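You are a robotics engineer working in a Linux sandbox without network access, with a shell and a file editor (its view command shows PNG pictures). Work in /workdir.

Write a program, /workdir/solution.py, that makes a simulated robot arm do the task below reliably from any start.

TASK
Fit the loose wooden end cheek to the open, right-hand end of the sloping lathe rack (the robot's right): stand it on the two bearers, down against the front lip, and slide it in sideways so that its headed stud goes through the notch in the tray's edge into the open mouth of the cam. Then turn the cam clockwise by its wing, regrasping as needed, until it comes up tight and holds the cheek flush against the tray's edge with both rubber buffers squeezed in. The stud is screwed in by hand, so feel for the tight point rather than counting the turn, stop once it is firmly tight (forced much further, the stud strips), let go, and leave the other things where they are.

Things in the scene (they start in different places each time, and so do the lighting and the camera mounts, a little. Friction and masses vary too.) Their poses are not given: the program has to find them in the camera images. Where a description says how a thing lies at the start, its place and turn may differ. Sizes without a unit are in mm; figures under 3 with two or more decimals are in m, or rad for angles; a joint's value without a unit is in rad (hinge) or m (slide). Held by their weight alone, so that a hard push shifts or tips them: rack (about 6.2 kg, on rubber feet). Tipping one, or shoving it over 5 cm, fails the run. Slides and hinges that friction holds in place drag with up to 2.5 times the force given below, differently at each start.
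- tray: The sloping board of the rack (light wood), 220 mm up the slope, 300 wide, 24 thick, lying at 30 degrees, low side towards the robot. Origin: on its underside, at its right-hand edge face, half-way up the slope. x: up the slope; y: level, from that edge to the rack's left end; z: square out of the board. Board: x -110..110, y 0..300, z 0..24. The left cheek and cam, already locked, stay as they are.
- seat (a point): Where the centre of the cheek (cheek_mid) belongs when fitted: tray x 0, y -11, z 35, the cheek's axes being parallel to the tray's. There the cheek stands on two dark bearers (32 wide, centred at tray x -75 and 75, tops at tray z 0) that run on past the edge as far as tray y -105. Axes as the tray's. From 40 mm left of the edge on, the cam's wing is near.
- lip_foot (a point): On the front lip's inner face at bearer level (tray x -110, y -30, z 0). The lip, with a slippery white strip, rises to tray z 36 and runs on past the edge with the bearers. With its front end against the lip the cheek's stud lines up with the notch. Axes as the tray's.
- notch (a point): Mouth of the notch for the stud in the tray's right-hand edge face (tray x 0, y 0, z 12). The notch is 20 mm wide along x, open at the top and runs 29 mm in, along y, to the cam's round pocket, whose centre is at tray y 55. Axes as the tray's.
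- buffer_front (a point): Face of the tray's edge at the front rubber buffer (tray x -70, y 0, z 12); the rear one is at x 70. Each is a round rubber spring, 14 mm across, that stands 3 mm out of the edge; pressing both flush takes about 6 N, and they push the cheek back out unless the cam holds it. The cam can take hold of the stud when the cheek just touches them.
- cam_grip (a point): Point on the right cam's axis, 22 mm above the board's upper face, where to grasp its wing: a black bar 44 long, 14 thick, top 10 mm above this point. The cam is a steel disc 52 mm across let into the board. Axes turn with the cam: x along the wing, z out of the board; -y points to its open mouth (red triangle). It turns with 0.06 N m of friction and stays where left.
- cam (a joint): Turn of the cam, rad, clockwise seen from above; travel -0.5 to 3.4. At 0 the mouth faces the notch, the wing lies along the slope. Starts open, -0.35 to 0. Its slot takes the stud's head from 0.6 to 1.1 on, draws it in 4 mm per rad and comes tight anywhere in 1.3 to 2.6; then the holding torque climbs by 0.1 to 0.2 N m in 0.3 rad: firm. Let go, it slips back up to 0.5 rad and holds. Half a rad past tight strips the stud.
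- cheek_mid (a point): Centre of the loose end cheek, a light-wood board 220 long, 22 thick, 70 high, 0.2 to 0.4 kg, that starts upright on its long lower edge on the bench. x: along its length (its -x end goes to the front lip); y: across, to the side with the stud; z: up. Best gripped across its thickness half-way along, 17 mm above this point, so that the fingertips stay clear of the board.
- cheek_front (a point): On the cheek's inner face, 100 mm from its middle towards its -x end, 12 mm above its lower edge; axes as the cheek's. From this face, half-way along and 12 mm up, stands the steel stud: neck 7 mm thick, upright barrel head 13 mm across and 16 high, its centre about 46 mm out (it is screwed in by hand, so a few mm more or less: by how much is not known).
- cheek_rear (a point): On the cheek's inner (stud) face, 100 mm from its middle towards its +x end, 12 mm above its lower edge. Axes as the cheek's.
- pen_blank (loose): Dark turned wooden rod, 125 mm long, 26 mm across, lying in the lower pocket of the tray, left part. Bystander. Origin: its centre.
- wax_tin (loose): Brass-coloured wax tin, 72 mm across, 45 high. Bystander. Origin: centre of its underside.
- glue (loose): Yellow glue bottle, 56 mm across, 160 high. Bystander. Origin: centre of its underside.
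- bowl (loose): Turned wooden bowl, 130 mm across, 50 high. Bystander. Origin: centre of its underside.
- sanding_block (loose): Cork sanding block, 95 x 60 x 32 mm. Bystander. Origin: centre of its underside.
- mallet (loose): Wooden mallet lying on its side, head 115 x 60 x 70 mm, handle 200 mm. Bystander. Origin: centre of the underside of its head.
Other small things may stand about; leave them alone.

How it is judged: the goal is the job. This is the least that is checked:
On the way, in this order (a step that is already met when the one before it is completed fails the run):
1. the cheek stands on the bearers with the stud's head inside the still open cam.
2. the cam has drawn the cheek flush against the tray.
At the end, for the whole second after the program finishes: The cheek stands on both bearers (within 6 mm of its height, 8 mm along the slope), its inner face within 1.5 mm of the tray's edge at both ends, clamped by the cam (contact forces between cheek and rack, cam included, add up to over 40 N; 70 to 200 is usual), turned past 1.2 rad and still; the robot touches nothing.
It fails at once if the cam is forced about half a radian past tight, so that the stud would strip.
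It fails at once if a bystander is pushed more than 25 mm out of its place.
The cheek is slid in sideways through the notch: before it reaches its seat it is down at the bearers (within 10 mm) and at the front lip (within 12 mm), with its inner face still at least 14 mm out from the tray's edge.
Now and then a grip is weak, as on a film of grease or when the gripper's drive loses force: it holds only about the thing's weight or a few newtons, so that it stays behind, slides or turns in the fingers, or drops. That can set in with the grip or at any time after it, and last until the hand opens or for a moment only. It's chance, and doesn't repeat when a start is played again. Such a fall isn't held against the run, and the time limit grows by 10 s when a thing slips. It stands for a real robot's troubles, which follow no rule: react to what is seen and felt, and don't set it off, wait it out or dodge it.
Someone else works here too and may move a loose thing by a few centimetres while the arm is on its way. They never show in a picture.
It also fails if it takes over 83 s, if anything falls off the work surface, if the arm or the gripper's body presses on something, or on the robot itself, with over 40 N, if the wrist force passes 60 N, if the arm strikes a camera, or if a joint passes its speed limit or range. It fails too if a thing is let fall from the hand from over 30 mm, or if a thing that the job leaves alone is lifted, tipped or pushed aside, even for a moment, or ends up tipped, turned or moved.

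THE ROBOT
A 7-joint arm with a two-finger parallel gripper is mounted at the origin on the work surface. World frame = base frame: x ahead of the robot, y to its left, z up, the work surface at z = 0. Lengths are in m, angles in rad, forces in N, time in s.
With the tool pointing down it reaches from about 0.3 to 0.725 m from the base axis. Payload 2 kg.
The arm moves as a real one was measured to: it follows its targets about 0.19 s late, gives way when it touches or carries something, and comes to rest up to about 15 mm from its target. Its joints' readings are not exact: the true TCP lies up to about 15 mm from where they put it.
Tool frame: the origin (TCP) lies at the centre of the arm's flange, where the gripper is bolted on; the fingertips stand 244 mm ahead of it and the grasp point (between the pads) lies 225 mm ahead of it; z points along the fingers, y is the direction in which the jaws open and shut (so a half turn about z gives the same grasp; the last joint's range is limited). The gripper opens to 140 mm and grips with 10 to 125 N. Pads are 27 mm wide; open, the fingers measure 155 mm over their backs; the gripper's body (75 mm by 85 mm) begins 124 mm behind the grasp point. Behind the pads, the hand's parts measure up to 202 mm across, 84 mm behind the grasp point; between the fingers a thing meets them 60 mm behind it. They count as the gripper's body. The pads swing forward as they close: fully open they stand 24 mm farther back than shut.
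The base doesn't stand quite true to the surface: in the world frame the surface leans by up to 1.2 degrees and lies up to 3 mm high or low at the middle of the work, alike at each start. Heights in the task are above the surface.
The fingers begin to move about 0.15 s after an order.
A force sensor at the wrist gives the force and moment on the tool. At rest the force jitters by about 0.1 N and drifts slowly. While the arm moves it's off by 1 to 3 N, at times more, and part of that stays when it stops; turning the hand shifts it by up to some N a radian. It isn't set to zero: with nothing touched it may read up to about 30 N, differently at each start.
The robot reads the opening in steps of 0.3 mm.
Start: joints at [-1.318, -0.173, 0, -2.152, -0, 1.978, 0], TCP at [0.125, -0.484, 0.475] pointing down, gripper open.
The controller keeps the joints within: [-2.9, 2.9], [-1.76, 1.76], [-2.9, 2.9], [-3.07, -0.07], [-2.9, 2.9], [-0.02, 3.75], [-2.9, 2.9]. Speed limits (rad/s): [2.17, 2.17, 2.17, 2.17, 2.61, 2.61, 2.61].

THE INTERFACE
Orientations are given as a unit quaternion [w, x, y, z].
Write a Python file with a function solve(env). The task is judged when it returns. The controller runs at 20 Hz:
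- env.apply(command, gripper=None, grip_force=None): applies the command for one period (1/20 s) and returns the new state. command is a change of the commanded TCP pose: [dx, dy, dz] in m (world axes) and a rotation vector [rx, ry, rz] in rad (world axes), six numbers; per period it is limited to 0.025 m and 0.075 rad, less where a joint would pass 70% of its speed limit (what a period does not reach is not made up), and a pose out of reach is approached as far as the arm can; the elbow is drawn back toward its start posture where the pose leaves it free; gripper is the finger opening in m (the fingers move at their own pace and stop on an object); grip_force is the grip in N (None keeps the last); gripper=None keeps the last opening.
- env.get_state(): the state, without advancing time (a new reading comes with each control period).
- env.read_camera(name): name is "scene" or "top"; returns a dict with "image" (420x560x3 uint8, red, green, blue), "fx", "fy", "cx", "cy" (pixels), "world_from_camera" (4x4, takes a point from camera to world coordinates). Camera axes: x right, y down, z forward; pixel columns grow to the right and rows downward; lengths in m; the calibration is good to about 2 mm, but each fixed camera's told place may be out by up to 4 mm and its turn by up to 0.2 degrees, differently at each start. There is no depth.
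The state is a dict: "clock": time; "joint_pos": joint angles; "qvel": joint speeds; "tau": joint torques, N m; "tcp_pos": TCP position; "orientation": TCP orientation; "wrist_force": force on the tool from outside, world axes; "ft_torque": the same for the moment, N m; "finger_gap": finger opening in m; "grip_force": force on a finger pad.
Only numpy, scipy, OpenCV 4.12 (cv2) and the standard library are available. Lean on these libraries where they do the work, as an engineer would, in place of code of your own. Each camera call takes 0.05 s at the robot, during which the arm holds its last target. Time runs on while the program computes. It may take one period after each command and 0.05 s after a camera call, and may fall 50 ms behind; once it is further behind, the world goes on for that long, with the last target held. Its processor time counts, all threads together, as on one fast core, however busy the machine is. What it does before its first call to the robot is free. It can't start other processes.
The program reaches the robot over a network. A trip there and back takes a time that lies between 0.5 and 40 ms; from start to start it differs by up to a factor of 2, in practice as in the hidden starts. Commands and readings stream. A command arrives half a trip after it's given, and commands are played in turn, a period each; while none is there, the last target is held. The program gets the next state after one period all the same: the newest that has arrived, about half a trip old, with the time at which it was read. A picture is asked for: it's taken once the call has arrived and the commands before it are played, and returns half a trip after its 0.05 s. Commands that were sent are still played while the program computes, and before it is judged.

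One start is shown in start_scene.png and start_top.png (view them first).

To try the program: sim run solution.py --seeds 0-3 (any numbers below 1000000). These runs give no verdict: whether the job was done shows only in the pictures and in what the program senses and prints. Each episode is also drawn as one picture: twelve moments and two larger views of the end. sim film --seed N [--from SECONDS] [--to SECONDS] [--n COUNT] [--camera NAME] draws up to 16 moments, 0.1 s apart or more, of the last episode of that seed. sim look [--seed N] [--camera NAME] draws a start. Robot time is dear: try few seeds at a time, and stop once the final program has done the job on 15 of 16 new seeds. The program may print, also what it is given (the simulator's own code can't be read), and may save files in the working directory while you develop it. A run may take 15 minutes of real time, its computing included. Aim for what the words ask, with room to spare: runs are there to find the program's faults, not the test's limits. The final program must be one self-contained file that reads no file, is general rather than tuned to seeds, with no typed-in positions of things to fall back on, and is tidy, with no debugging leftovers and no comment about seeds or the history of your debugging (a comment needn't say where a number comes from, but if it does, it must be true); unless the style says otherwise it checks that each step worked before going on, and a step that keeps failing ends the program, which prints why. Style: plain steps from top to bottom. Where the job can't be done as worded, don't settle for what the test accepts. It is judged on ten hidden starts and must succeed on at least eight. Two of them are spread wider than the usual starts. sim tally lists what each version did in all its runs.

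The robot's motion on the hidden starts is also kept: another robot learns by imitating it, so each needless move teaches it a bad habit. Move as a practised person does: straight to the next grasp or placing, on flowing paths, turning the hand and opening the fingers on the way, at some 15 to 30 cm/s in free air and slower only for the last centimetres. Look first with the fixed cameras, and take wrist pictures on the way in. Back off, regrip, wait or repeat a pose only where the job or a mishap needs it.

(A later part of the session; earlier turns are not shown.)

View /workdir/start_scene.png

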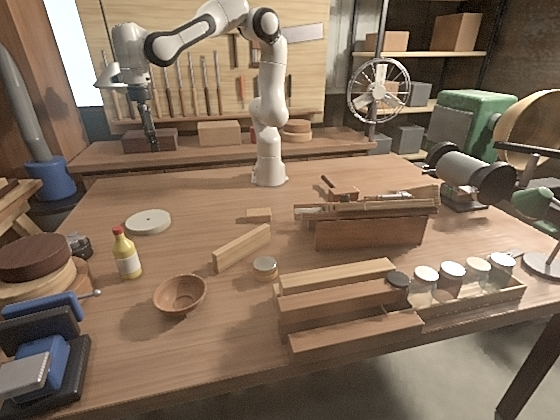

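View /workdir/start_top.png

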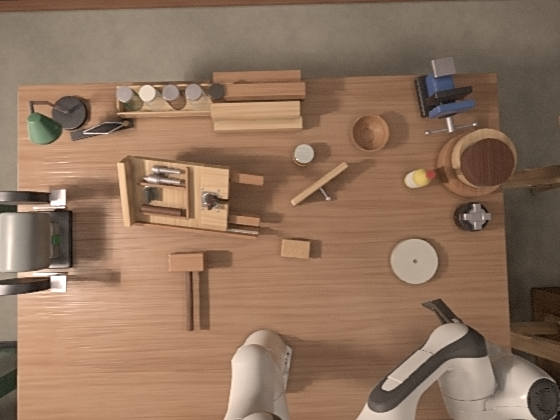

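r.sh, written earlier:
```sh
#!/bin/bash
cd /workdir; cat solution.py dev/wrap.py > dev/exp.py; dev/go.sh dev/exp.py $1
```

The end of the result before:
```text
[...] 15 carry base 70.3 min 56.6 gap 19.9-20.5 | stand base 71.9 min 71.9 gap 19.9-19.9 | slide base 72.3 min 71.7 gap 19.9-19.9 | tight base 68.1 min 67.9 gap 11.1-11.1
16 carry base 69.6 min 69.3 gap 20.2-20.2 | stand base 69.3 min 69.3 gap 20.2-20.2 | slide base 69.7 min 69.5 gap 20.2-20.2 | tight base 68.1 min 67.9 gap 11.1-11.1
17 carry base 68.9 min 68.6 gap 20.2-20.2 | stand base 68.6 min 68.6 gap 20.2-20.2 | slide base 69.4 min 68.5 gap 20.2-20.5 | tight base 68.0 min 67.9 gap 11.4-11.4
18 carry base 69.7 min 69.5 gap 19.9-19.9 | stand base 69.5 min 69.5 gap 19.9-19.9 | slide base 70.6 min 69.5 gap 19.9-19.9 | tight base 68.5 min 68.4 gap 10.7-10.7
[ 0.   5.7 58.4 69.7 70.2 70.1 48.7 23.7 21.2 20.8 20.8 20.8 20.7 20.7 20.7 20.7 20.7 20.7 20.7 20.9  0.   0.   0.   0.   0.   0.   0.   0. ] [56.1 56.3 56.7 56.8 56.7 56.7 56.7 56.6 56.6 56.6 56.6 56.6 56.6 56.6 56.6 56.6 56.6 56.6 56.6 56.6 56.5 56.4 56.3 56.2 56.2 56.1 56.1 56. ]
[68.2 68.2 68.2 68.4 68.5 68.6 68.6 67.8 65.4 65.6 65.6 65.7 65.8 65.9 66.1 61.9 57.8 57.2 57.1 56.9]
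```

```bash
cd /workdir && cat -n solution.py | sed -n 1,500p
```

```bash
cd /workdir && cat -n solution.py | sed -n 500,1000p; cat dev/ed.py dev/r.sh dev/wrap.py
```

```text
     1	"""Fits the loose end cheek to the lathe rack and locks it with the cam.
     2	
     3	The rack, the cheek and the fingers are found by fitting box models to the edges in both fixed
     4	cameras. The last millimetres (bearers, lip, buffers, the cam's tight point) are found by feel.
     5	Poses are 4x4 matrices; the hand's pose is that of its grasp point.
     6	"""
     7	import itertools
     8	
     9	import cv2
    10	import numpy as np
    11	from numpy.lib.stride_tricks import sliding_window_view
    12	from numpy.linalg import inv, norm
    13	from scipy.optimize import least_squares
    14	from scipy.spatial.transform import Rotation
    15	
    16	cv2.setNumThreads(1)
    17	
    18	MM = 1e-3
    19	DT = 0.05
    20	EX, EY, EZ = np.eye(3)
    21	
    22	
    23	class Mishap(Exception):
    24	    """A step did not work; the message says why."""
    25	
    26	
    27	# ---------------------------------------------------------------- geometry
    28	
    29	def rot(vector):
    30	    return cv2.Rodrigues(np.asarray(vector, float))[0]
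    31	
    32	
    33	def rotvec(R):
    34	    return Rotation.from_matrix(R).as_rotvec()
    35	
    36	
    37	def pose(R=np.eye(3), p=(0, 0, 0)):
    38	    T = np.eye(4)
    39	    T[:3, :3], T[:3, 3] = R, p
    40	    return T
    41	
    42	
    43	def apply(T, points):
    44	    return np.asarray(points) @ T[:3, :3].T + T[:3, 3]
    45	
    46	
    47	def moved(T, shift=(0, 0, 0), turn=(0, 0, 0)):
    48	    """The pose shifted, and turned about its own origin, both in world axes."""
    49	    return pose(rot(turn) @ T[:3, :3], T[:3, 3] + shift)
    50	
    51	
    52	def difference(A, B):
    53	    """Shift and turn, in world axes, that take pose B to pose A."""
    54	    return np.r_[A[:3, 3] - B[:3, 3], rotvec(A[:3, :3] @ B[:3, :3].T)]
    55	
    56	
    57	def heading(T):
    58	    return np.arctan2(T[1, 0], T[0, 0])
    59	
    60	
    61	def wrap(angle):
    62	    return (angle + np.pi) % (2 * np.pi) - np.pi
    63	
    64	
    65	def limited(vector, size):
    66	    return vector * min(1, size / (norm(vector) + 1e-12))
    67	
    68	
    69	def grid(step, *reaches):
    70	    """Points a step apart, out to the given reach along each of three axes."""
    71	    ticks = (np.arange(-round(r / step), round(r / step) + 1) * step for r in reaches)
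    72	    return np.stack(np.meshgrid(*ticks), -1).reshape(-1, 3)
    73	
    74	
    75	class Model:
    76	    """A thing made of boxes (x0, x1, y0, y1, z0, z1 in mm), its edges cut into short pieces."""
    77	
    78	    def __init__(self, boxes, piece=0.02):
    79	        self.boxes = np.array(boxes, float).reshape(-1, 3, 2) * MM
    80	        mids, halves = [], []
    81	        for box, axis in itertools.product(self.boxes, range(3)):
    82	            length = box[axis, 1] - box[axis, 0]
    83	            count = int(np.ceil(length / piece))
    84	            ticks = list(box)
    85	            ticks[axis] = box[axis, 0] + (np.arange(count) + 0.5) * length / count
    86	            mids += itertools.product(*ticks)
    87	            halves += [np.eye(3)[axis] * 0.4 * length / count] * (4 * count)
    88	        self.mids, self.halves = np.array(mids), np.array(halves)
    89	
    90	    def hides(self, T, eye, points):
    91	        """Which of the world points the thing, at pose T, hides from the eye."""
    92	        back = inv(T)
    93	        start = apply(back, points)[:, None]
    94	        ray = apply(back, eye) - start + 1e-9
    95	        a = (self.boxes[:, :, 0] + 2e-4 - start) / ray
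    96	        b = (self.boxes[:, :, 1] - 2e-4 - start) / ray
    97	        enter, leave = np.minimum(a, b).max(2), np.maximum(a, b).min(2)
    98	        return ((enter < leave) & (leave > 0)).any(1)
    99	
   100	
   101	# ---------------------------------------------------------------- the things
   102	
   103	# The bench's lean, the tray's height and the sizes of lip and bearers were measured in pictures.
   104	BENCH = pose(rot((-0.011, -0.009, 0)), (0, 0, -0.005))
   105	TRAY_HEIGHT = 0.092
   106	SLOPE = np.radians(30)
   107	RACK = Model([(-110, 110, 0, 300, 0, 24),            # board
   108	              (-110, 110, 300, 322, 0, 70),          # left cheek
   109	              (59, 91, -105, 322, -22, 0),           # rear bearer
   110	              (-91, -59, -105, 322, -22, 0),         # front bearer
   111	              (-123, -111, -105, 322, -22, 36),      # lip
   112	              (-111, -110, -105, 0, 2, 23)], 0.025)  # white strip
   113	BOARD = Model([(-110, 110, -11, 11, -35, 35)])
   114	CHEEK = Model([(-110, 110, -11, 11, -35, 35), (-3.5, 3.5, 11, 51, -26.5, -19.5),
   115	               (-6.5, 6.5, 51, 63, -31, -15)])
   116	HAND = Model([(-18, 18, -62, 62, -124, -46), (-40, 40, -43, 43, -225, -124),
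   117	              (-55, 55, -55, 55, -380, -225)], 1)
   118	
   119	REACH = 0.225                                        # flange to grasp point
   120	FINGERTIP = 0.019                                    # grasp point to fingertips
   121	DOWN = rot(np.pi * EX)
   122	GRASP = pose(DOWN, (0, 0, 0.019))                    # the hand in the cheek's frame
   123	
   124	# Poses of the cheek in the tray's frame.
   125	HOVER = pose(p=(0.018, -0.085, 0.088))
   126	LANDING = pose(p=(0.011, -0.085, 0.035))
   127	SEAT = pose(p=(0, -0.011, 0.035))
   128	
   129	WING_GRASP = np.array([0, 0.055, 0.054])             # grasp point on the cam's axis, tray frame
   130	CAM_OPEN = -0.175                                    # middle of the cam's range at the start
   131	WRIST_RANGE = 2.78                                   # of the last joint, with a margin
   132	WRIST_AT_RACK = 0.6                                  # about where that joint is with the cheek on the bearers
   133	CHEEK_THICKNESS, WING_THICKNESS = 0.022, 0.014
   134	GRIP = 70
   135	TRIES = 5
   136	
   137	
   138	def fingers(gap):
   139	    half, tip = gap / MM / 2, FINGERTIP / MM - 24 * (gap / 0.14) ** 2
   140	    return Model([(-13, 13, half, half + 10, -55, tip), (-13, 13, -half - 10, -half, -55, tip)], 0.015)
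   141	
   142	
   143	# ---------------------------------------------------------------- seeing
   144	
   145	CAMERAS = ("top", "scene")
   146	LOG_LEVELS = np.log(np.arange(256, dtype=np.float32) + 12)
   147	COLOUR_AXES = np.array([[0.3, 0.5, 0.2], [-4.2, 7, -2.8], [-1, 0, 1]])
   148	EDGE_DIRECTIONS = np.arange(8) * np.pi / 8
   149	PROFILE = np.arange(-6, 6.1, 0.5)
   150	MAP_CELL = 0.005
   151	MAP_XY = (0, -0.8) + MAP_CELL * np.stack(np.indices((200, 320)), -1)
   152	MAP_RANGE = norm(MAP_XY, axis=2)
   153	
   154	
   155	class View:
   156	    """A picture as brightness, yellowness and greyness; the last two hardly change in shadow.
   157	
   158	    shift corrects the camera's told place. Edges that an earlier view also has are passed over.
   159	    motion is that which the thing looked for has made since the picture was taken.
   160	    """
   161	
   162	    def __init__(self, shot, shift=(0, 0, 0), earlier=None, motion=np.eye(4)):
   163	        camera = motion @ moved(shot["world_from_camera"], shift)
   164	        lens = np.array([[shot["fx"], 0, shot["cx"]], [0, shot["fy"], shot["cy"]], [0, 0, 1]])
   165	        self.eye = camera[:3, 3]
   166	        self.P = lens @ inv(camera)[:3]
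   167	        self.colour = cv2.transform(cv2.LUT(shot["image"], LOG_LEVELS), COLOUR_AXES)
   168	        self.layers = [self.colour] + ([self.colour - earlier.colour] if earlier else [])
   169	
   170	    def project(self, points):
   171	        h = points @ self.P[:, :3].T + self.P[:, 3]
   172	        return h[..., :2] / h[..., 2:]
   173	
   174	    def edge_maps(self, corner, size):
   175	        """Edge strength across each of the directions, in a square of the picture."""
   176	        c, s = (f(EDGE_DIRECTIONS).astype(np.float32)[:, None, None] for f in (np.cos, np.sin))
   177	        maps = []
   178	        for layer in self.layers:
   179	            patch = cv2.getRectSubPix(layer, (size, size), tuple(corner + (size - 1) / 2))
   180	            gx, gy = (cv2.Sobel(patch, -1, *d, scale=0.25) for d in ((1, 0), (0, 1)))
   181	            xx, xy, yy = (cv2.transform(a, np.ones((1, 3))) for a in (gx * gx, gx * gy, gy * gy))
   182	            maps.append(np.sqrt(np.abs(c * c * xx + 2 * c * s * xy + s * s * yy)))
   183	        across = np.min(maps, 0)
   184	        return np.clip(across - 0.6 * np.roll(across, 4, 0), 0, 0.2) - 0.04
   185	
   186	    def light_wood(self, height):
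   187	        """A map, at this height above the bench, of wood that is yellower than the bench."""
   188	        points = apply(BENCH, np.dstack([MAP_XY, np.full(MAP_RANGE.shape, height)]))
   189	        plan = sample(self.colour, self.project(points))
   190	        plan -= np.median(plan[40:140:4, 60:260:4], axis=(0, 1))
   191	        wooden = (np.abs(plan[..., 2]) < 0.2) & (plan[..., 1] < 0.55)
   192	        return np.clip(plan[..., 1], -0.1, 0.2) * cv2.erode(wooden.astype(np.uint8), None)
   193	
   194	
   195	def sample(layer, pixels):
   196	    flat = pixels.reshape(len(pixels), -1, 2).astype(np.float32)
   197	    values = cv2.remap(layer, flat, None, cv2.INTER_LINEAR, borderMode=cv2.BORDER_REPLICATE)
   198	    return values.reshape(pixels.shape[:-1] + (3,))
   199	
   200	
   201	def best_matches(image, patches, yaws, allowed, count):
   202	    """Slides weighted rectangles (x0, x1, y0, y1 in mm, weight) over a map, at each yaw.
   203	
   204	    Yields the level poses on the bench that match best, with their scores.
   205	    """
   206	    half = int(np.abs(np.array(patches)[:, :4]).max() * MM / MAP_CELL * 1.2) + 1
   207	    pattern = np.zeros((2 * half + 1,) * 2, np.float32)
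   208	    x, y = (np.indices(pattern.shape) - half) * MAP_CELL / MM
   209	    for x0, x1, y0, y1, weight in patches:
   210	        inside = (x >= x0) & (x <= x1) & (y >= y0) & (y <= y1)
   211	        pattern += weight * inside / inside.sum()
   212	    turns = (cv2.getRotationMatrix2D((half, half), np.degrees(yaw), 1) for yaw in yaws)
   213	    scores = np.array([cv2.filter2D(image, -1, cv2.warpAffine(pattern, t, pattern.shape)) for t in turns])
   214	    score = np.where(allowed, scores.max(0), -1)
   215	    for _ in range(count):
   216	        _, best, _, (col, row) = cv2.minMaxLoc(score)
   217	        yield BENCH @ pose(rot(yaws[scores[:, row, col].argmax()] * EZ), (*MAP_XY[row, col], 0)), best
   218	        cv2.circle(score, (col, row), 16, -1, -1)
   219	
   220	
   221	def visible_edges(view, model, T, screens):
   222	    """The model's edge pieces in sight: world points; pixel centres, half lengths and normals."""
   223	    mids = apply(T, model.mids)
   224	    centre = view.project(mids)
   225	    along = view.project(mids + model.halves @ T[:3, :3].T) - centre
   226	    length = norm(along, axis=1, keepdims=True)
   227	    seen = np.flatnonzero(length > 0.8)
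   228	    for thing, where in ((model, T), *screens):
   229	        seen = seen[~thing.hides(where, view.eye, mids[seen])]
   230	    return mids[seen], centre[seen], along[seen], along[seen, ::-1] * (1, -1) / length[seen]
   231	
   232	
   233	def search(views, model, guess, shifts, turns, screens=()):
   234	    """Among the shifts and turns of a guess, the pose that has most edges under the model's."""
   235	    poses = [moved(guess, turn=turn) for turn in turns]
   236	    score = np.zeros((len(turns), len(shifts)))
   237	    for view in views:
   238	        slide = np.rint(view.project(guess[:3, 3] + shifts) - view.project(guess[:3, 3])).astype(int)
   239	        reach = np.abs(slide).max()
   240	        edges = [visible_edges(view, model, T, screens) for T in poses]
   241	        pixels = np.vstack([view.project(guess[:3, 3])] + [e[1] for e in edges])
   242	        corner = np.floor(pixels.min(0))
   243	        maps = view.edge_maps(corner - reach, int(np.ptp(pixels, axis=0).max()) + 2 * reach + 4)
   244	        windows = sliding_window_view(maps, (2 * reach + 1,) * 2, axis=(1, 2))
   245	        for k, (_, centre, along, normal) in enumerate(edges):
   246	            direction = np.rint(np.arctan2(normal[:, 1], normal[:, 0]) * 8 / np.pi).astype(int) % 8
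   247	            col, row = np.rint(centre - corner).astype(int).T
   248	            total = np.tensordot(norm(along, axis=1), windows[direction, row, col], 1)
   249	            score[k] += total[slide[:, 1] + reach, slide[:, 0] + reach]
   250	    k, j = np.unravel_index(score.argmax(), score.shape)
   251	    return moved(poses[k], shifts[j])
   252	
   253	
   254	def measure_edges(view, model, T, window, screens):
   255	    """Finds the picture's edges beside the model's.
   256	
   257	    Returns how each piece moves with the pose, how far off its edge lies (pixels) and how clear it is.
   258	    """
   259	    mids, centre, along, normal = visible_edges(view, model, T, screens)
   260	    if not len(mids):
   261	        return np.zeros((0, 6)), np.zeros(0), np.zeros(0)
   262	    pixels = (centre[:, None, None] + PROFILE[:, None, None] * normal[:, None, None]
   263	              + np.linspace(-1, 1, 5)[:, None] * along[:, None, None])
   264	    profiles = [sample(layer, pixels).mean(2) for layer in view.layers]
   265	    step = np.min([norm(p[:, 3:] - p[:, :-3], axis=2) for p in profiles], 0)
   266	    left, middle, right, at = step[:, :-2], step[:, 1:-1], step[:, 2:], PROFILE[1:-4] + 0.75
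   267	    merit = (middle >= np.maximum(left, right)) * np.minimum(middle, 0.35) * np.exp(-0.5 * (at / window) ** 2)
   268	    best = np.arange(len(mids)), merit.argmax(1)
   269	    a, b, c = left[best], middle[best], right[best]
   270	    offset = at[best[1]] + 0.25 * np.clip((a - c) / (a - 2 * b + c - 1e-9), -1, 1)
   271	    rate = np.stack([((view.project(mids + 1e-4 * e) - centre) * normal).sum(1) / 1e-4 for e in np.eye(3)], 1)
   272	    return np.hstack([rate, np.cross(mids - T[:3, 3], rate)]), offset, np.clip((b - 0.04) / 0.16, 0, 1)
   273	
   274	
   275	def fit(views, model, T, spread, screens=(), prior=None, axes=np.eye(3)):
   276	    """Refines a pose on the edges in the views; returns it and the share of edges found.
   277	
   278	    spread says how far it may lie from the prior, along and about the given axes.
   279	    """
   280	    prior = T if prior is None else prior
   281	    frame = np.kron(np.eye(2), axes)
   282	    stiffness = frame / np.square(spread) @ frame.T
   283	    for window in (2.5, 1.5, 1, 1):
   284	        measured = [measure_edges(view, model, T, window, screens) for view in views]
   285	        J, offset, clear = (np.concatenate(part) for part in zip(*measured))
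   286	        pull, move = stiffness @ difference(prior, T), np.zeros(6)
   287	        for scale in (1.0, 0.7, 0.5):
   288	            weight = 2 * clear / (1 + ((offset - J @ move) / (scale * window)) ** 2) ** 2
   289	            move = np.linalg.solve(J.T * weight @ J + stiffness, J.T @ (weight * offset) + pull)
   290	        T = moved(T, move[:3], move[3:])
   291	    return T, clear @ np.exp(-0.5 * ((offset - J @ move) / 0.8) ** 2) / max(len(clear), 10)
   292	
   293	
   294	def camera_shift(view, model, T):
   295	    """The correction to a camera's place that makes it see the thing at pose T."""
   296	    across = np.linalg.svd([T[:3, 3] - view.eye])[2]
   297	    seen = search([view], model, T, grid(0.002, 0, 0.014, 0.014) @ across, [(0, 0, 0)])
   298	    seen, _ = fit([view], model, seen, (0.004,) * 3 + (0.001,) * 3)
   299	    return T[:3, 3] - seen[:3, 3]
   300	
   301	
   302	def stud_sign(views, cheek):
   303	    """How much greyer it is where the stud should stand than to either side of there."""
   304	    points = apply(cheek, [[(x, y, -0.023) for y in np.arange(0.03, 0.062, 0.004)]
   305	                           for x in np.linspace(-0.03, 0.03, 21)])
   306	    sign = 0
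   307	    for view in views:
   308	        seen = ~BOARD.hides(cheek, view.eye, points[10])
   309	        grey = (sample(view.colour, view.project(points))[..., 2] * seen).mean(1)
   310	        sign += grey[8:13].max() - max(np.median(grey[:6]), np.median(grey[-6:]))
   311	    return sign
   312	
   313	
   314	def find_rack(top):
   315	    """The tray's pose as seen from above."""
   316	    patches = [(-90, 90, -45, 160, 0.4), (-90, -35, -150, -50, 0.4), (35, 90, -150, -50, 0.4),
   317	               (-95, 95, -250, -165, -0.6), (-140, -110, -150, 150, -0.4), (110, 130, -150, 150, -0.2)]
   318	    plan = top.light_wood(TRAY_HEIGHT + 0.02)
   319	    in_reach = (MAP_RANGE > 0.35) & (MAP_RANGE < 0.95)
   320	    fits = []
   321	    for centre, _ in best_matches(plan, patches, np.radians(np.arange(-44, 45, 4)), in_reach, 2):
   322	        guess = centre @ pose(rot(-SLOPE * EY), (0.012, -0.155, TRAY_HEIGHT))
   323	        T = search([top], RACK, guess, grid(0.003, 0.024, 0.024, 0), grid(0.015, 0, 0, 0.09))
   324	        fits.append(fit([top], RACK, T, (0.03, 0.03, 0.0005, 0.002, 0.002, 0.1), prior=guess))
   325	    rack, found = max(fits, key=lambda f: f[1])
   326	    if found < 0.45:
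   327	        raise Mishap("the rack is not to be seen")
   328	    return rack
   329	
   330	
   331	def find_cheek(views, rack):
   332	    """The pose of the cheek standing on the bench."""
   333	    patches = [(-105, 105, -11, 11, 1), (-110, 110, 25, 40, -0.4), (-110, 110, -40, -25, -0.4),
   334	               (120, 140, -11, 11, -0.1), (-140, -120, -11, 11, -0.1)]
   335	    x, y, _ = apply(inv(rack), np.dstack([MAP_XY, np.full(MAP_RANGE.shape, rack[2, 3])])).transpose(2, 0, 1)
   336	    free = (MAP_RANGE > 0.25) & (MAP_RANGE < 0.78) & ~((np.abs(x) < 0.1) & (y > -0.08) & (y < 0.38))
   337	    candidates = []
   338	    for foot, score in best_matches(views[0].light_wood(0.045), patches, np.radians(np.arange(0, 180, 5)), free, 3):
   339	        T = search(views, BOARD, foot @ pose(p=0.035 * EZ), grid(0.003, 0.021, 0.021, 0), grid(0.03, 0, 0, 0.09))
   340	        T, found = fit(views, BOARD, T, (0.02, 0.02, 0.003, 0.005, 0.005, 0.1), [(RACK, rack)])
   341	        for side in (T, T @ pose(rot(np.pi * EZ))):
   342	            stud = stud_sign(views, side)
   343	            if found > 0.4 and stud > 0.1:
   344	                candidates.append((found + stud + 3 * score, side))
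   345	    if not candidates:
   346	        raise Mishap("the cheek is not to be seen standing on the bench")
   347	    return max(candidates, key=lambda c: c[0])[1]
   348	
   349	
   350	class Scene:
   351	    """What the cameras have shown: the rack, the cheek, and how far the hand is from its read place."""
   352	
   353	    def __init__(self, arm):
   354	        self.arm = arm
   355	        shots = [arm.picture(name) for name in CAMERAS]
   356	        top, side = map(View, shots)
   357	        rack = find_rack(top)
   358	        # The cameras' told places are both a little out: shift them until they agree on the rack.
   359	        mismatch = camera_shift(side, RACK, rack)
   360	        share = -mismatch * (0.4, 0.5, 0)
   361	        self.shifts = [share, share + mismatch]
   362	        self.first = [View(shot, shift) for shot, shift in zip(shots, self.shifts)]
   363	        self.rack, _ = fit(self.first, RACK, moved(rack, share), (0.003, 0.003, 0.001, 0.004, 0.004, 0.02))
   364	        self.axes = self.rack[:3, :3].T
   365	        self.cheek = find_cheek(self.first, self.rack)
   366	        self.hand_error = np.zeros(3)
   367	
   368	    def look_over_bench(self):
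   369	        """Searches the whole bench for the cheek."""
   370	        views = [View(self.arm.picture(name), shift) for name, shift in zip(CAMERAS, self.shifts)]
   371	        self.cheek = find_cheek(views, self.rack)
   372	
   373	    def look_from_side(self):
   374	        """Finds the cheek on the bench, where the arm hides it from above, and the fingers over it."""
   375	        shot = self.arm.picture("scene")
   376	        views = [View(shot, self.shifts[1])]
   377	        guess = BENCH @ pose(rot(heading(self.cheek) * EZ), (*(inv(BENCH) @ self.cheek)[:2, 3], 0.035))
   378	        T = search(views, CHEEK, guess, grid(0.003, 0.051, 0.051, 0), grid(0.05, 0, 0, 0.3), self.hand())
   379	        T, found = fit(views, CHEEK, T, (0.02, 0.02, 0.0005, 0.002, 0.002, 0.1), self.hand())
   380	        if found > 0.5:
   381	            self.cheek = T
   382	        print('side', round(found, 2), T[:3, 3].round(4))  # DEV
   383	        if self.arm.pictured[2, 3] > 0.095:
   384	            self.find_fingers([View(shot, self.shifts[1], self.first[1])])
   385	        return found > 0.5
   386	
   387	    def look_at_fingers(self):
   388	        self.find_fingers(self.both_views(follow_hand=True))
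   389	
   390	    def look_at_held_cheek(self):
   391	        """Finds the cheek in the hand. In a weak grip it may have slid, or turned, mostly towards level."""
   392	        views = self.both_views(follow_hand=True)
   393	        _, Y, Z = self.axes
   394	        screens = [(RACK, self.rack), *self.hand()]
   395	        shifts, turns = grid(0.003, 0.036, 0.015, 0.024) @ self.axes, grid(0.02, 0, 0.04, 0) @ self.axes
   396	        self.cheek = as_gripped = self.arm.pictured @ inv(GRASP)
   397	        best = 0.5
   398	        for pitch in (0.02, 0.12, -0.08, 0.22, -0.18, 0.32, -0.28, 0.42, 0.52, 0.62):
   399	            T = search(views, CHEEK, moved(as_gripped, -0.006 * Z, pitch * Y), shifts, turns, screens)
   400	            T, found = fit(views, CHEEK, T, (0.005, 0.005, 0.005, 0.012, 0.03, 0.02), screens, axes=self.axes.T)
   401	            print('held', pitch, round(found, 2), difference(inv(self.rack) @ T, inv(self.rack) @ as_gripped).round(4))  # DEV
   402	            if found > best:
   403	                self.cheek, best = T, found
   404	            if best > 0.7:
   405	                break
   406	        self.hand_error = Y * (Y @ difference(self.cheek, as_gripped)[:3])
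   407	
   408	    def look_at_standing_cheek(self, out, reach):
   409	        """Looks for the cheek on the bearers, this far out from its seat, give or take reach."""
   410	        views = self.both_views(follow_hand=False)
   411	        screens = [(RACK, self.rack), *self.hand()]
   412	        T = search(views, CHEEK, self.rack @ moved(SEAT, -out * EY), grid(0.002, 0.014, reach, 0) @ self.axes,
   413	                   grid(0.02, 0, 0, 0.06) @ self.axes, screens)
   414	        T, found = fit(views, CHEEK, T, (0.005, 0.005, 0.001, 0.005, 0.003, 0.02), screens, axes=self.axes.T)
   415	        print('standing', round(found, 2), difference(inv(self.rack) @ T, SEAT).round(4))  # DEV
   416	        if found > 0.48:
   417	            self.cheek = T
   418	        return found > 0.48
   419	
   420	    def both_views(self, follow_hand):
   421	        top, before = self.arm.picture("top"), self.arm.pictured
   422	        side = self.arm.picture("scene")
   423	        motion = self.arm.pictured @ inv(before) if follow_hand else np.eye(4)
   424	        return [View(top, self.shifts[0], self.first[0], motion), View(side, self.shifts[1], self.first[1])]
   425	
   426	    def hand(self):
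   427	        """The hand's parts as they were in the last picture, to tell what they hide."""
   428	        return [(HAND, self.arm.pictured), (fingers(self.arm.gap), self.arm.pictured)]
   429	
   430	    def find_fingers(self, views):
   431	        body, (pads, read) = self.hand()
   432	        shifts = grid(0.002, 0.018, 0.018, 0.018)
   433	        shifts = shifts[np.argsort(norm(shifts, axis=1))[:len(shifts) // 2]]   # a ball; in a tie the least wins
   434	        T = search(views, pads, read, shifts, [(0, 0, 0)], [body])
   435	        T, found = fit(views, pads, T, (0.005,) * 6, [body], prior=read)
   436	        if found > 0.45:
   437	            self.hand_error = difference(T, read)[:3]
   438	        print('fingers', round(found, 2), (self.axes @ self.hand_error if len(views) > 1 else self.hand_error).round(4))  # DEV
   439	
   440	    def off_seat(self, cheek):
   441	        """How far a pose of the cheek is from the seat, along the tray's axes."""
   442	        return (inv(self.rack) @ cheek)[:3, 3] - SEAT[:3, 3]
   443	
   444	
   445	# ---------------------------------------------------------------- moving
   446	
   447	# The arm's links (modified Denavit-Hartenberg a, d and twist in quarter turns).
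   448	LINKS = [(0, 0.333, 0), (0, 0, -1), (0, 0.316, 1), (0.0825, 0, 1), (-0.0825, 0.384, -1), (0, 0, 1),
   449	         (0.088, 0.107 + REACH, 1)]
   450	# Springs that hold the joints and the flange to their targets; they roughly match how the arm gives way.
   451	JOINT_SPRINGS = np.diag([40, 30, 50, 25, 35, 25, 10])
   452	FLANGE_SPRINGS = np.diag([400, 400, 400, 15, 15, 15])
   453	
   454	
   455	def link_poses(joints):
   456	    """The poses of the arm's links; the last is the hand's."""
   457	    steps = (pose(rot(twist * np.pi / 2 * EX), a * EX) @ pose(rot(angle * EZ), d * EZ)
   458	             for (a, d, twist), angle in zip(LINKS, joints))
   459	    return np.array(list(itertools.accumulate(steps, np.matmul)))
   460	
   461	
   462	def bend(joints, force):
   463	    """The shift and turn by which the hand gives way to a force just beyond the fingertips."""
   464	    links = link_poses(joints)
   465	    axes, origins = links[:, :3, 2], links[:, :3, 3]
   466	    flange, hand, contact = (np.hstack([np.cross(axes, apply(links[-1], ahead * EZ) - origins), axes]).T
   467	                             for ahead in (-REACH, 0, 0.035))
   468	    return hand @ np.linalg.solve(JOINT_SPRINGS + flange.T @ FLANGE_SPRINGS @ flange, force @ contact[:3])
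   469	
   470	
   471	def ease(u):
   472	    """From 0 to 1 as u is, speeding up over the first 30 % and slowing down over the last."""
   473	    t = np.linspace(0, 1, 101)
   474	    run = np.cumsum(np.sin(np.pi / 2 * np.clip(np.minimum(t, 1 - t) / 0.3, 0, 1)))
   475	    return np.interp(u, t, run / run[-1])
   476	
   477	
   478	class Arm:
   479	    """Leads the soft, lagging arm to a goal pose, or presses with set forces along chosen axes."""
   480	
   481	    def __init__(self, env):
   482	        self.env = env
   483	        self.loads = []
   484	        self.read(env.get_state())
   485	        self.home = self.pictured = self.at
   486	        self.sent = self.at                # the commanded pose
   487	        self.opening = self.gap
   488	        self.relax()
   489	        self.tare()
   490	
   491	    def read(self, state):
   492	        R = Rotation.from_quat(state["orientation"], scalar_first=True).as_matrix()
   493	        self.at = pose(R, state["tcp_pos"] + REACH * R[:, 2])
   494	        self.joints, self.gap, self.grip = state["joint_pos"], state["finger_gap"], state["grip_force"]
   495	        self.loads = self.loads[-3:] + [np.r_[state["wrist_force"], state["ft_torque"]]]
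   496	
   497	    def halt(self, goal):
   498	        """Drops what is left of the motion and stays at this goal."""
   499	        self.goal = self.expected = goal
   500	        self.goals = [goal] * 3
```

```text
   500	        self.goals = [goal] * 3
   501	
   502	    def relax(self):
   503	        """Stays where the hand is and stops pressing."""
   504	        self.halt(self.at)
   505	        self.trim = np.zeros(6)            # makes up for sag and joint friction
   506	        self.push = np.zeros(3)            # force the arm is sprung to exert
   507	
   508	    def tare(self):
   509	        self.zero = np.mean(self.loads, 0)
   510	
   511	    @property
   512	    def force(self):
   513	        return (np.mean(self.loads[-2:], 0) - self.zero)[:3]
   514	
   515	    @property
   516	    def twist(self):
   517	        """The moment that resists turning the hand clockwise about its axis, not zeroed."""
   518	        return -self.loads[-1][3:] @ self.at[:3, 2]
   519	
   520	    def expect(self):
   521	        """Advances by one period the pose at which a free arm would lag behind the goal."""
   522	        lag = difference(self.goals[0], self.expected)
   523	        self.expected = moved(self.expected, 0.28 * lag[:3], 0.28 * lag[3:])
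   524	        self.goals = self.goals[1:] + [self.goal]
   525	        return lag
   526	
   527	    def step(self, goal=None, press=(), guided=False):
   528	        """One period: presses along each (axis, newtons) and keeps to the goal in all other ways.
   529	
   530	        A guided hand is left wherever the thing it grips takes it, and only its turn is kept to.
   531	        """
   532	        self.goal = self.goal if goal is None else goal
   533	        lag = self.expect()
   534	        error = difference(self.expected, self.at)
   535	        error[:3] *= not guided
   536	        for axis, newtons in press:
   537	            error[:3] -= axis * (axis @ error[:3])
   538	            self.push = self.push + axis * np.clip(0.12 * (newtons + self.force @ axis), -0.8, 0.8)
   539	        calm = 1 / (1 + (norm(lag[:3]) / 0.015) ** 2 + (norm(lag[3:]) / 0.08) ** 2)
   540	        self.trim = self.trim + 0.12 * calm * error
   541	        self.trim = np.r_[limited(self.trim[:3], 0.04), limited(self.trim[3:], 0.1)]
   542	        lead = self.trim + 0.25 * error + bend(self.joints, self.push)
   543	        change = difference(moved(self.goal, lead[:3], lead[3:]), self.sent)
   544	        turn = limited(change[3:], 0.074)
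   545	        swing = REACH * (rot(turn) - np.eye(3)) @ self.sent[:3, 2]
   546	        shift = limited(change[:3] - swing, 0.024)
   547	        self.sent = moved(self.sent, shift + swing, turn)
   548	        self.read(self.env.apply(np.r_[shift, turn], gripper=self.opening, grip_force=GRIP))
   549	
   550	    def wait(self, seconds, press=()):
   551	        for _ in range(round(seconds / DT)):
   552	            self.step(press=press)
   553	
   554	    def picture(self, name):
   555	        """Takes a picture and notes the hand's pose in it. The arm moves on for about two periods meanwhile."""
   556	        shot = self.env.read_camera(name)
   557	        state = self.env.get_state()
   558	        self.read(state)
   559	        self.pictured = link_poses(self.joints - DT * state["qvel"])[-1]
   560	        self.expect()
   561	        self.expect()
   562	        return shot
   563	
   564	    def path(self, end, rise=np.zeros(3), fall=np.zeros(3), wrist=None, speed=0.28, landing=0.16):
   565	        """Goals that rise, cross over while turning, and fall onto the end pose, in one blended move.
   566	
   567	        The hand turns the way round that brings the last joint nearest to wrist.
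   568	        """
   569	        start = self.goal
   570	        across = end[:3, 3] - fall - rise - start[:3, 3]
   571	        R = start[:3, :3].T @ end[:3, :3]
   572	        wanted = 0 if wrist is None else wrist - self.joints[6]
   573	        spin = EZ * (wanted + wrap(np.arctan2(R[1, 0] - R[0, 1], R[0, 0] + R[1, 1]) - wanted))
   574	        tilt = difference(end, start @ pose(rot(spin)))[3:]
   575	        t_rise, t_across, t_fall = (0.25 * leg.any() + 1.15 * norm(leg) / pace + 1e-6
   576	                                    for leg, pace in ((rise, speed), (across, speed), (fall, landing)))
   577	        t_across = max(t_across, 0.92 * np.hypot(spin[2], norm(tilt)), 0.8 * abs(wanted) * (abs(wanted) > 1.5))
   578	        begin_across = 0.7 * t_rise
   579	        begin_fall = begin_across + max(t_across - 0.4 * t_fall, 0)
   580	        for t in np.arange(DT, max(begin_fall + t_fall, begin_across + t_across) + DT, DT):
   581	            s = ease((t - begin_across) / t_across)
   582	            shift = ease(t / t_rise) * rise + s * across + ease((t - begin_fall) / t_fall) * fall
   583	            yield moved(start @ pose(rot(s * spin)), shift, s * tilt)
   584	
   585	    def go(self, end, **how):
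   586	        for goal in self.path(end, **how):
   587	            self.step(goal)
   588	
   589	    def reach(self, aim, look, distances, clear, **how):
   590	        """Goals along a path to aim(), amended by a look on coming within each of the distances.
   591	
   592	        The hand comes no nearer than clear until it is lined up.
   593	        """
   594	        planned, distances = aim(), list(distances)
   595	        wanted, correction = np.zeros(6), np.zeros(6)
   596	        for goal in self.path(planned, **how):
   597	            distance = norm(difference(goal, planned)[:3])
   598	            if distances and distance < distances[0]:
   599	                distances = [d for d in distances if d < distance]
   600	                look()
   601	                wanted = difference(aim(), planned)
   602	            while True:
   603	                left = wanted - correction
   604	                correction += np.r_[limited(0.4 * left[:3], 0.006), limited(0.4 * left[3:], 0.04)]
   605	                yield moved(goal, correction[:3], correction[3:])
   606	                if distance > clear or (norm(left[:3]) < 0.008 and norm(left[3:]) < 0.06):
   607	                    break
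   608	
   609	    def wrist_at(self, T):
   610	        """The last joint's angle at a nearby pose, once the elbow has settled."""
   611	        def miss(q):
   612	            return difference(link_poses(np.insert(q, 2, 0))[-1], T)
   613	        return least_squares(miss, np.delete(self.joints, 2), method="lm", xtol=1e-3).x[-1]
   614	
   615	    def close_on(self, thickness, press=()):
   616	        """Closes the fingers gently; says whether they hold a thing of this thickness firmly."""
   617	        while self.opening > thickness - 0.004:
   618	            self.opening -= 0.006 if self.opening > thickness + 0.02 else 0.003
   619	            self.step(press=press)
   620	        self.opening = 0
   621	        self.wait(0.3, press)
   622	        return self.holds(thickness)
   623	
   624	    def holds(self, thickness):
   625	        return abs(self.gap + 0.002 - thickness) < 0.003 and self.grip > 0.85 * GRIP
   626	
   627	    def let_go(self, opening, press=()):
   628	        """Opens the fingers, slowly at first so that nothing springs away."""
   629	        self.opening = self.gap + 0.001
   630	        for _ in range(6):
   631	            self.opening += 0.0012
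   632	            self.step(press=press)
   633	        self.opening = opening
   634	        self.wait(0.15, press)
   635	        self.relax()
   636	        self.wait(0.1)
   637	
   638	
   639	class TorqueGauge:
   640	    """Tells how the cam's torque climbs.
   641	
   642	    The sensor's zero swings like a sine of the hand's angle. That swing is fitted to readings
   643	    taken with the hand turning free, and with the cam still loose, and is taken off.
   644	    """
   645	
   646	    def __init__(self, arm, rack):
   647	        self.arm, self.rack = arm, rack
   648	        self.free, self.turning = np.zeros((0, 2)), np.zeros((0, 3))
   649	        self.cam = CAM_OPEN
   650	
   651	    def hand_angle(self):
   652	        return -heading(inv(self.rack) @ self.arm.at)
   653	
   654	    def follow_cam(self):
   655	        """The cam's angle, from that of the hand on its wing, whichever way round it is gripped."""
   656	        self.cam += wrap(2 * (self.hand_angle() - self.cam)) / 2
   657	        return self.cam
   658	
   659	    def note_free(self):
   660	        self.free = np.vstack([self.free, (self.hand_angle(), self.arm.twist)])
   661	
   662	    def note_turning(self):
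   663	        self.turning = np.vstack([self.turning, (self.hand_angle(), self.arm.twist, self.cam)])
   664	
   665	    def climb(self):
   666	        """By how much the torque has risen over the last 0.3 rad."""
   667	        angle, twist, cam = self.turning.T
   668	        back = self.cam - cam
   669	        if not (back > 0.45).any():
   670	            return 0
   671	        swing = np.c_[np.cos(angle), np.sin(angle)]
   672	        free = np.c_[np.cos(self.free[:, 0]), np.sin(self.free[:, 0]), self.free[:, 1]]
   673	        loose = np.c_[swing, twist][back > 0.4]
   674	        rows = np.vstack([free - free.mean(0), 0.3 * (loose - loose.mean(0)), 0.005 * np.eye(2, 3)])
   675	        torque = twist - swing @ np.linalg.lstsq(rows[:, :2], rows[:, 2], rcond=None)[0]
   676	        return np.median(torque[-3:]) - np.median(torque[np.argsort(np.abs(back - 0.32))[:5]])
   677	
   678	
   679	# ---------------------------------------------------------------- the steps
   680	
   681	def grip_cheek_on_bench(arm, scene):
   682	    """Reaches for the cheek, watching it and the fingers on the way in, and grips it."""
   683	    def wrist_needed(near):
   684	        bearing = np.arctan2(scene.cheek[1, 3], scene.cheek[0, 3])
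   685	        return near + wrap(bearing - heading(scene.cheek) - near)
   686	
   687	    def aim():
   688	        # Should the last joint's range end short of the grasp, the closing pads square the cheek up.
   689	        needed = wrist_needed(wrist)
   690	        short = needed - np.clip(needed, -WRIST_RANGE, WRIST_RANGE)
   691	        return moved(scene.cheek @ GRASP, -scene.hand_error, short * EZ)
   692	
   693	    wrist = wrist_needed(0)
   694	    away = difference(arm.goal, aim())[:3]
   695	    fall = 0.11 if norm(away[:2]) > 0.02 else np.clip(away[2], 0, 0.11)
   696	    arm.opening = 0.075
   697	    arm.tare()
   698	    for goal in arm.reach(aim, scene.look_from_side, [d for d in (0.115, 0.055) if d < norm(away)], 0.05,
   699	                          rise=max(fall - away[2], 0) * EZ, fall=-fall * EZ, wrist=wrist):
   700	        arm.step(goal)
   701	        if arm.at[2, 3] > 0.13:
   702	            arm.tare()
   703	        elif arm.force[2] > 12:
   704	            arm.relax()
   705	            arm.go(moved(arm.goal, 0.05 * EZ))
   706	            raise Mishap("the fingers met something on the way down to the cheek")
   707	    arm.wait(0.1)
   708	    arm.tare()
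   709	    if not arm.close_on(CHEEK_THICKNESS):
   710	        raise Mishap("the grip on the cheek is not firm")
   711	
   712	
   713	def carry_to_rack(arm, scene):
   714	    """Lifts the cheek clear of its neighbours, and turns and tilts it on the way to the bearers."""
   715	    start, hover = arm.goal, scene.rack @ HOVER @ GRASP
   716	    for goal in arm.path(hover, rise=0.15 * EZ, fall=-0.015 * scene.axes[2], wrist=WRIST_AT_RACK):
   717	        arm.step(goal)
   718	        if arm.gap < 0.012:
   719	            raise Mishap("the cheek slipped out of the fingers")
   720	        if not arm.holds(CHEEK_THICKNESS) and norm(difference(goal, start)[:2]) < 0.01:
   721	            arm.halt(moved(start, difference(arm.at, start)[2] * EZ))
   722	            for back in itertools.chain(arm.path(start, speed=0.15), [start] * 4):
   723	                arm.step(back)
   724	                if arm.force[2] > 6:
   725	                    break
   726	            arm.relax()
   727	            raise Mishap("the grip went weak, so the cheek was set down again")
   728	
   729	
   730	def stand_on_bearers(arm, scene):
   731	    """Lowers the cheek onto the bearers, a little above the lip. Returns the hand's pose in the cheek's frame."""
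   732	    Z, hover = scene.axes[2], arm.goal
   733	    for _ in range(3):
   734	        arm.wait(0.25)
   735	        scene.look_at_held_cheek()
   736	        if arm.gap < 0.012:
   737	            raise Mishap("the cheek slipped out of the fingers")
   738	        hold = inv(scene.cheek) @ arm.pictured
   739	        arm.tare()
   740	        low = scene.rack @ moved(LANDING, 0.006 * EZ) @ hold
   741	        creep = (moved(low, -depth * Z) for depth in np.arange(0, 0.02, 0.0007))
   742	        for goal in itertools.chain(arm.path(low, fall=-0.035 * Z, landing=0.09), creep):
   743	            arm.step(goal)
   744	            height = scene.off_seat(arm.at @ inv(hold))[2]
   745	            if arm.force @ Z > (3.5 if height < 0.01 else 7):
   746	                break
   747	        arm.halt(moved(arm.goal, Z * (Z @ difference(arm.at, arm.goal)[:3])))
   748	        print('down', scene.off_seat(arm.at @ inv(hold)).round(4))  # DEV
   749	        if height < -0.007 or not arm.holds(CHEEK_THICKNESS):
   750	            raise Mishap("the cheek slid in the fingers as it was set on the bearers")
   751	        if height < 0.008:
   752	            return hold
   753	        print("The cheek met something above the bearers; lifting it to look again.")
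   754	        hover = moved(hover, 0.01 * Z)
   755	        arm.go(hover, rise=0.03 * Z, speed=0.15)
   756	    raise Mishap("the cheek does not come down onto the bearers")
   757	
   758	
   759	def grip_cheek_on_bearers(arm, scene):
   760	    """Grips the cheek afresh where it stands. Returns the hand's pose in the cheek's frame."""
   761	    Y, Z = scene.axes[1:]
   762	    cheek = moved(scene.rack @ SEAT, scene.off_seat(scene.cheek) * (1, 1, 0) @ scene.axes)
   763	    grasp = moved(cheek @ GRASP, -scene.hand_error)
   764	    away = difference(arm.goal, grasp)
   765	    astride = abs(away[:3] @ Y) < 0.012 and abs(away[3:] @ Z) < 0.2
   766	    lift = 0 if astride else 0.055
   767	    arm.opening = 0.05
   768	    arm.go(grasp, rise=max(lift - away[:3] @ Z, 0) * Z, fall=-lift * Z, wrist=WRIST_AT_RACK, speed=0.15, landing=0.1)
   769	    arm.wait(0.2)
   770	    arm.tare()
   771	    if not arm.close_on(CHEEK_THICKNESS):
   772	        raise Mishap("the grip on the cheek is not firm")
   773	    return inv(cheek) @ arm.at
   774	
   775	
   776	def slide_in(arm, scene, hold):
   777	    """Moves the cheek down to the lip and along it until it squeezes the buffers, then lets go."""
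   778	    X, Y, Z = scene.axes
   779	    guided = [(-Z, 3), (-X, 4)]
   780	    standing = scene.off_seat(arm.at @ inv(hold))[2]
   781	
   782	    def step(goal=None, press=()):
   783	        arm.step(goal, press)
   784	        off = scene.off_seat(arm.at @ inv(hold))
   785	        if off[0] < -0.012 or off[2] < standing - 0.007 or not arm.holds(CHEEK_THICKNESS):
   786	            raise Mishap("the cheek slid in the fingers on the bearers")
   787	        return off
   788	
   789	    for _ in range(50):
   790	        off = step(press=[(-Z, 3), (-X, 8)])
   791	        if arm.force @ X > 5 and off[0] < 0.006:
   792	            break
   793	    else:
   794	        raise Mishap("the cheek did not reach the lip")
   795	    print('lip', off.round(4))  # DEV
   796	
   797	    short = -scene.off_seat(arm.goal @ inv(hold))[1] - 0.003
   798	    for goal in arm.path(moved(arm.goal, max(short, 0) * Y), speed=0.08):
   799	        step(goal, guided)
   800	        if arm.force @ Y < -9:
   801	            break
   802	    for _ in range(40):
   803	        off = step(press=guided + [(Y, 13)])
   804	        if arm.force @ Y < -10:
   805	            break
   806	    print('in', off.round(4))  # DEV
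   807	
   808	    slack = [(-Z, 1), (-X, 0), (Y, 0)]
   809	    for _ in range(20):
   810	        arm.step(press=slack)
   811	        if arm.force @ Y > -4.5:
   812	            break
   813	    if off[1] < -0.004:
   814	        raise Mishap("the cheek stopped short of the tray's edge")
   815	    arm.let_go(0.05, slack)
   816	    if not scene.look_at_standing_cheek(0.003, 0.018):
   817	        raise Mishap("the cheek is not to be seen at its seat")
   818	    along, across, _ = scene.off_seat(scene.cheek)
   819	    if abs(along) > 0.008 or across < -0.0065:
   820	        raise Mishap("the cheek did not stay against the buffers")
   821	
   822	
   823	def grip_wing(arm, scene, gauge, cam_angle, wrist):
   824	    """Hops to the cam's wing, turning the hand and checking the fingers' place on the way, and grips it."""
   825	    def aim():
   826	        return moved(wing_grasp(scene, cam_angle), -scene.hand_error)
   827	
   828	    Z, lift = scene.axes[2], 0.05
   829	    away = difference(arm.goal, aim())[:3]
   830	    arm.opening = 0.05
   831	    arm.tare()
   832	    goals = arm.reach(aim, scene.look_at_fingers, [lift + 0.001] if norm(away) > lift + 0.002 else [], 0.028,
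   833	                      rise=(lift - away @ Z) * Z, fall=-lift * Z, wrist=wrist, speed=0.18, landing=0.09)
   834	    for goal in itertools.chain(goals, [None] * 3):
   835	        arm.step(goal)
   836	        height = difference(arm.at, aim())[:3] @ Z
   837	        if height > lift - 0.012:
   838	            gauge.note_free()
   839	            arm.tare()
   840	        elif arm.force @ Z > 9:
   841	            arm.halt(moved(arm.goal, Z * (Z @ difference(arm.at, arm.goal)[:3] + 0.007)))
   842	            arm.wait(0.4)
   843	            if height > 0.012:
   844	                raise Mishap("the fingers came down on top of the cam's wing")
   845	            break
   846	    arm.tare()
   847	    close_on_wing(arm, scene)
   848	
   849	
   850	def wing_grasp(scene, cam_angle):
   851	    return scene.rack @ pose(rot(-cam_angle * EZ) @ DOWN, WING_GRASP)
   852	
   853	
   854	def close_on_wing(arm, scene):
   855	    for _ in range(3):
   856	        if arm.close_on(WING_THICKNESS, [(axis, 0) for axis in scene.axes]):
   857	            return
   858	        arm.relax()
   859	        arm.let_go(0.035)
   860	    raise Mishap("the fingers do not get a firm grip on the cam's wing")
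   861	
   862	
   863	def tighten_cam(arm, scene):
   864	    """Turns the cam clockwise until it has come tight and its torque has climbed to firm."""
   865	    Z = scene.axes[2]
   866	    gauge = TorqueGauge(arm, scene.rack)
   867	
   868	    def stop_turning():
   869	        arm.relax()
   870	        arm.halt(moved(arm.at, turn=-0.04 * Z))
   871	
   872	    # Wind the wrist back half a turn first if its range allows, so that one grip does the whole turn.
   873	    wrist = arm.wrist_at(wing_grasp(scene, CAM_OPEN))
   874	    wind = min(np.pi, wrist + WRIST_RANGE - 0.05) if wrist > 0.05 else 0
   875	    grip_wing(arm, scene, gauge, CAM_OPEN - wind, wrist - wind)
   876	
   877	    gripped_at = easy_until = gauge.follow_cam()
   878	    climb = speed = 0
   879	    for _ in range(400):
   880	        wanted = 0.9 if gauge.cam < 0.85 else 0.5 if climb < 0.04 else 0.3
   881	        speed += np.clip(wanted - speed, -0.2, 0.15)
   882	        arm.step(moved(arm.goal, turn=-speed * DT * Z), guided=True)
   883	        cam = gauge.follow_cam()
   884	        slipping = arm.gap > WING_THICKNESS + 0.001 or arm.grip < 25
   885	        if cam > gripped_at + 0.04 and not slipping:
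   886	            gauge.note_turning()
   887	            climb = gauge.climb()
   888	        if climb < 0.05:
   889	            easy_until = cam
   890	        firm = cam > 1.35 and (climb > 0.19 or (climb > 0.115 and cam > easy_until + 0.16))
   891	        if firm or climb > 0.3 or cam > 3.05:
   892	            break
   893	        wound_up = arm.joints[6] > WRIST_RANGE - 0.15 * (climb < 0.03)
   894	        if slipping or wound_up:
   895	            stop_turning()
   896	            arm.let_go(0.04)
   897	            if wound_up:
   898	                grip_wing(arm, scene, gauge, gauge.hand_angle() - np.pi, arm.joints[6] - np.pi)
   899	            else:
   900	                print("The grip on the wing went weak; gripping it again.")
   901	                close_on_wing(arm, scene)
   902	            gripped_at, speed = gauge.follow_cam(), 0
   903	
   904	    stop_turning()
   905	    if not firm:                           # open the cam again, so that the cheek can be pushed in afresh
   906	        back = min(cam - CAM_OPEN, arm.joints[6] + WRIST_RANGE)
   907	        for goal in arm.path(moved(arm.goal, turn=back * Z), wrist=arm.joints[6] - back):
   908	            arm.step(goal, guided=True)
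   909	        arm.wait(0.3)
   910	        raise Mishap("the cam did not take hold of the stud")
   911	    arm.let_go(0.05)
   912	    print(f"The cam is firm at {cam:.2f} rad: its torque climbed {climb:.2f} N m in the last 0.3 rad.")
   913	
   914	
   915	def look_for_cheek(arm, scene):
   916	    """After a mishap: lets go and finds the cheek. Says whether it stands on the bearers or on the bench."""
   917	    if arm.opening < 0.03:
   918	        arm.relax()
   919	        arm.let_go(0.05)
   920	    x, y, _ = scene.off_seat(arm.at)
   921	    if abs(x) < 0.1 and y > -0.13:
   922	        if scene.look_at_standing_cheek(np.clip(-y, 0.025, 0.065), 0.028):
   923	            return True
   924	    elif scene.look_from_side():
   925	        return False
   926	    arm.go(arm.home, rise=max(0.25 - arm.goal[2, 3], 0) * EZ, wrist=0)
   927	    arm.wait(0.2)
   928	    scene.hand_error = np.zeros(3)
   929	    scene.look_over_bench()
   930	    return False
   931	
   932	
   933	def fit_cheek(arm):
   934	    scene = Scene(arm)
   935	    on_bearers = False
   936	    for attempt in range(1, TRIES + 1):
   937	        try:
   938	            if on_bearers:
   939	                hold = grip_cheek_on_bearers(arm, scene)
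   940	            else:
   941	                grip_cheek_on_bench(arm, scene)
   942	                carry_to_rack(arm, scene)
   943	                hold = stand_on_bearers(arm, scene)
   944	            slide_in(arm, scene, hold)
   945	            tighten_cam(arm, scene)
   946	            break
   947	        except Mishap as why:
   948	            print(f"Try {attempt}: {why}.")
   949	            on_bearers = look_for_cheek(arm, scene)
   950	    else:
   951	        raise Mishap(f"the cheek is not fitted after {TRIES} tries")
   952	
   953	    arm.go(moved(arm.goal, 0.07 * scene.axes[2]), speed=0.2)
   954	    arm.wait(0.2)
   955	    if not scene.look_at_standing_cheek(0.003, 0.018):
   956	        raise Mishap("the cam is tight, but the cheek is not to be seen at its seat")
   957	    gap = -scene.off_seat(scene.cheek)[1]
   958	    if gap > 0.003:
   959	        raise Mishap(f"the cam is tight, but the cheek seems to stand {gap / MM:.1f} mm off the tray's edge")
   960	    print(f"The cheek is fitted; the cameras put it {gap / MM:.1f} mm from flush.")
   961	
   962	
   963	def solve(env):
   964	    try:
   965	        fit_cheek(Arm(env))
   966	    except Mishap as why:
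   967	        print(f"Stopped: {why}.")
class Ed:
    def __init__(s,p='/workdir/solution.py'): s.p=p;s.t=open(p).read()
    def cut(s,a,b,new):
        i=s.t.index(a);j=s.t.index(b,i);s.t=s.t[:i]+new+s.t[j:]
    def rep(s,a,b):
        assert a in s.t,a
        s.t=s.t.replace(a,b)
    def save(s): open(s.p,'w').write(s.t)
#!/bin/bash
cd /workdir; cat solution.py dev/wrap.py > dev/exp.py; dev/go.sh dev/exp.py $1

_solve = solve
class _Log:
    def __init__(s, env): s.env=env; s.rows=[]; s.shots=[]; s.kept={'looks':[]}; s.t='start'; s.key=None
    def get_state(s): return s.env.get_state()
    def apply(s, c, **k):
        st=s.env.apply(c, **k); s.rows.append(dict(st, cmd=c, tag=s.t, **{'c_'+a:b for a,b in k.items()})); return st
    def read_camera(s, n):
        r=s.env.read_camera(n); s.shots.append((s.t,n,len(s.rows),r,s.env.get_state()))
        if s.key is None: s.key='%06d'%int(abs(r['world_from_camera'][0,3])*1e9%1e6); print('KEY',s.key)
        return r
_E=[None]
_step=Arm.step
def _st(self,*a,**k):
    _step(self,*a,**k); self.env.rows[-1].update(goal=self.goal,sent=self.sent,trim=self.trim,zero=self.zero,expected=self.expected,push=self.push)
Arm.step=_st
_init=Scene.__init__
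def _in(self,arm):
    _init(self,arm); arm.env.kept.update(rack=self.rack,cheek=self.cheek,rack_shifts=self.shifts,bench_shift=self.shifts[1])
Scene.__init__=_in
def _wrapl(n):
    f=getattr(Scene,n)
    def g(self,*a,**k):
        r=f(self,*a,**k); e=self.arm.env; e.kept['looks'].append((len(e.shots)-2,n,(self.cheek,r,self.hand_error))); return r
    setattr(Scene,n,g)
for _n in ('look_at_held_cheek','look_at_standing_cheek','look_at_fingers'): _wrapl(_n)
def _tagged(n,f):
    def g(*a,**k):
        old=_E[0].t; _E[0].t=n[:9]
        try: return f(*a,**k)
        finally: _E[0].t=old
    return g
for _n,_f in list(globals().items()):
    if callable(_f) and hasattr(_f,'__code__') and _f.__code__.co_varnames[:1]==('arm',): globals()[_n]=_tagged(_n,_f)
def solve(env):
    import pickle
    e=_E[0]=_Log(env)
    try: _solve(e)
    finally: pickle.dump(dict(rows=e.rows,shots=e.shots,kept=e.kept),open('data/t%s.pkl'%e.key,'wb'))
```

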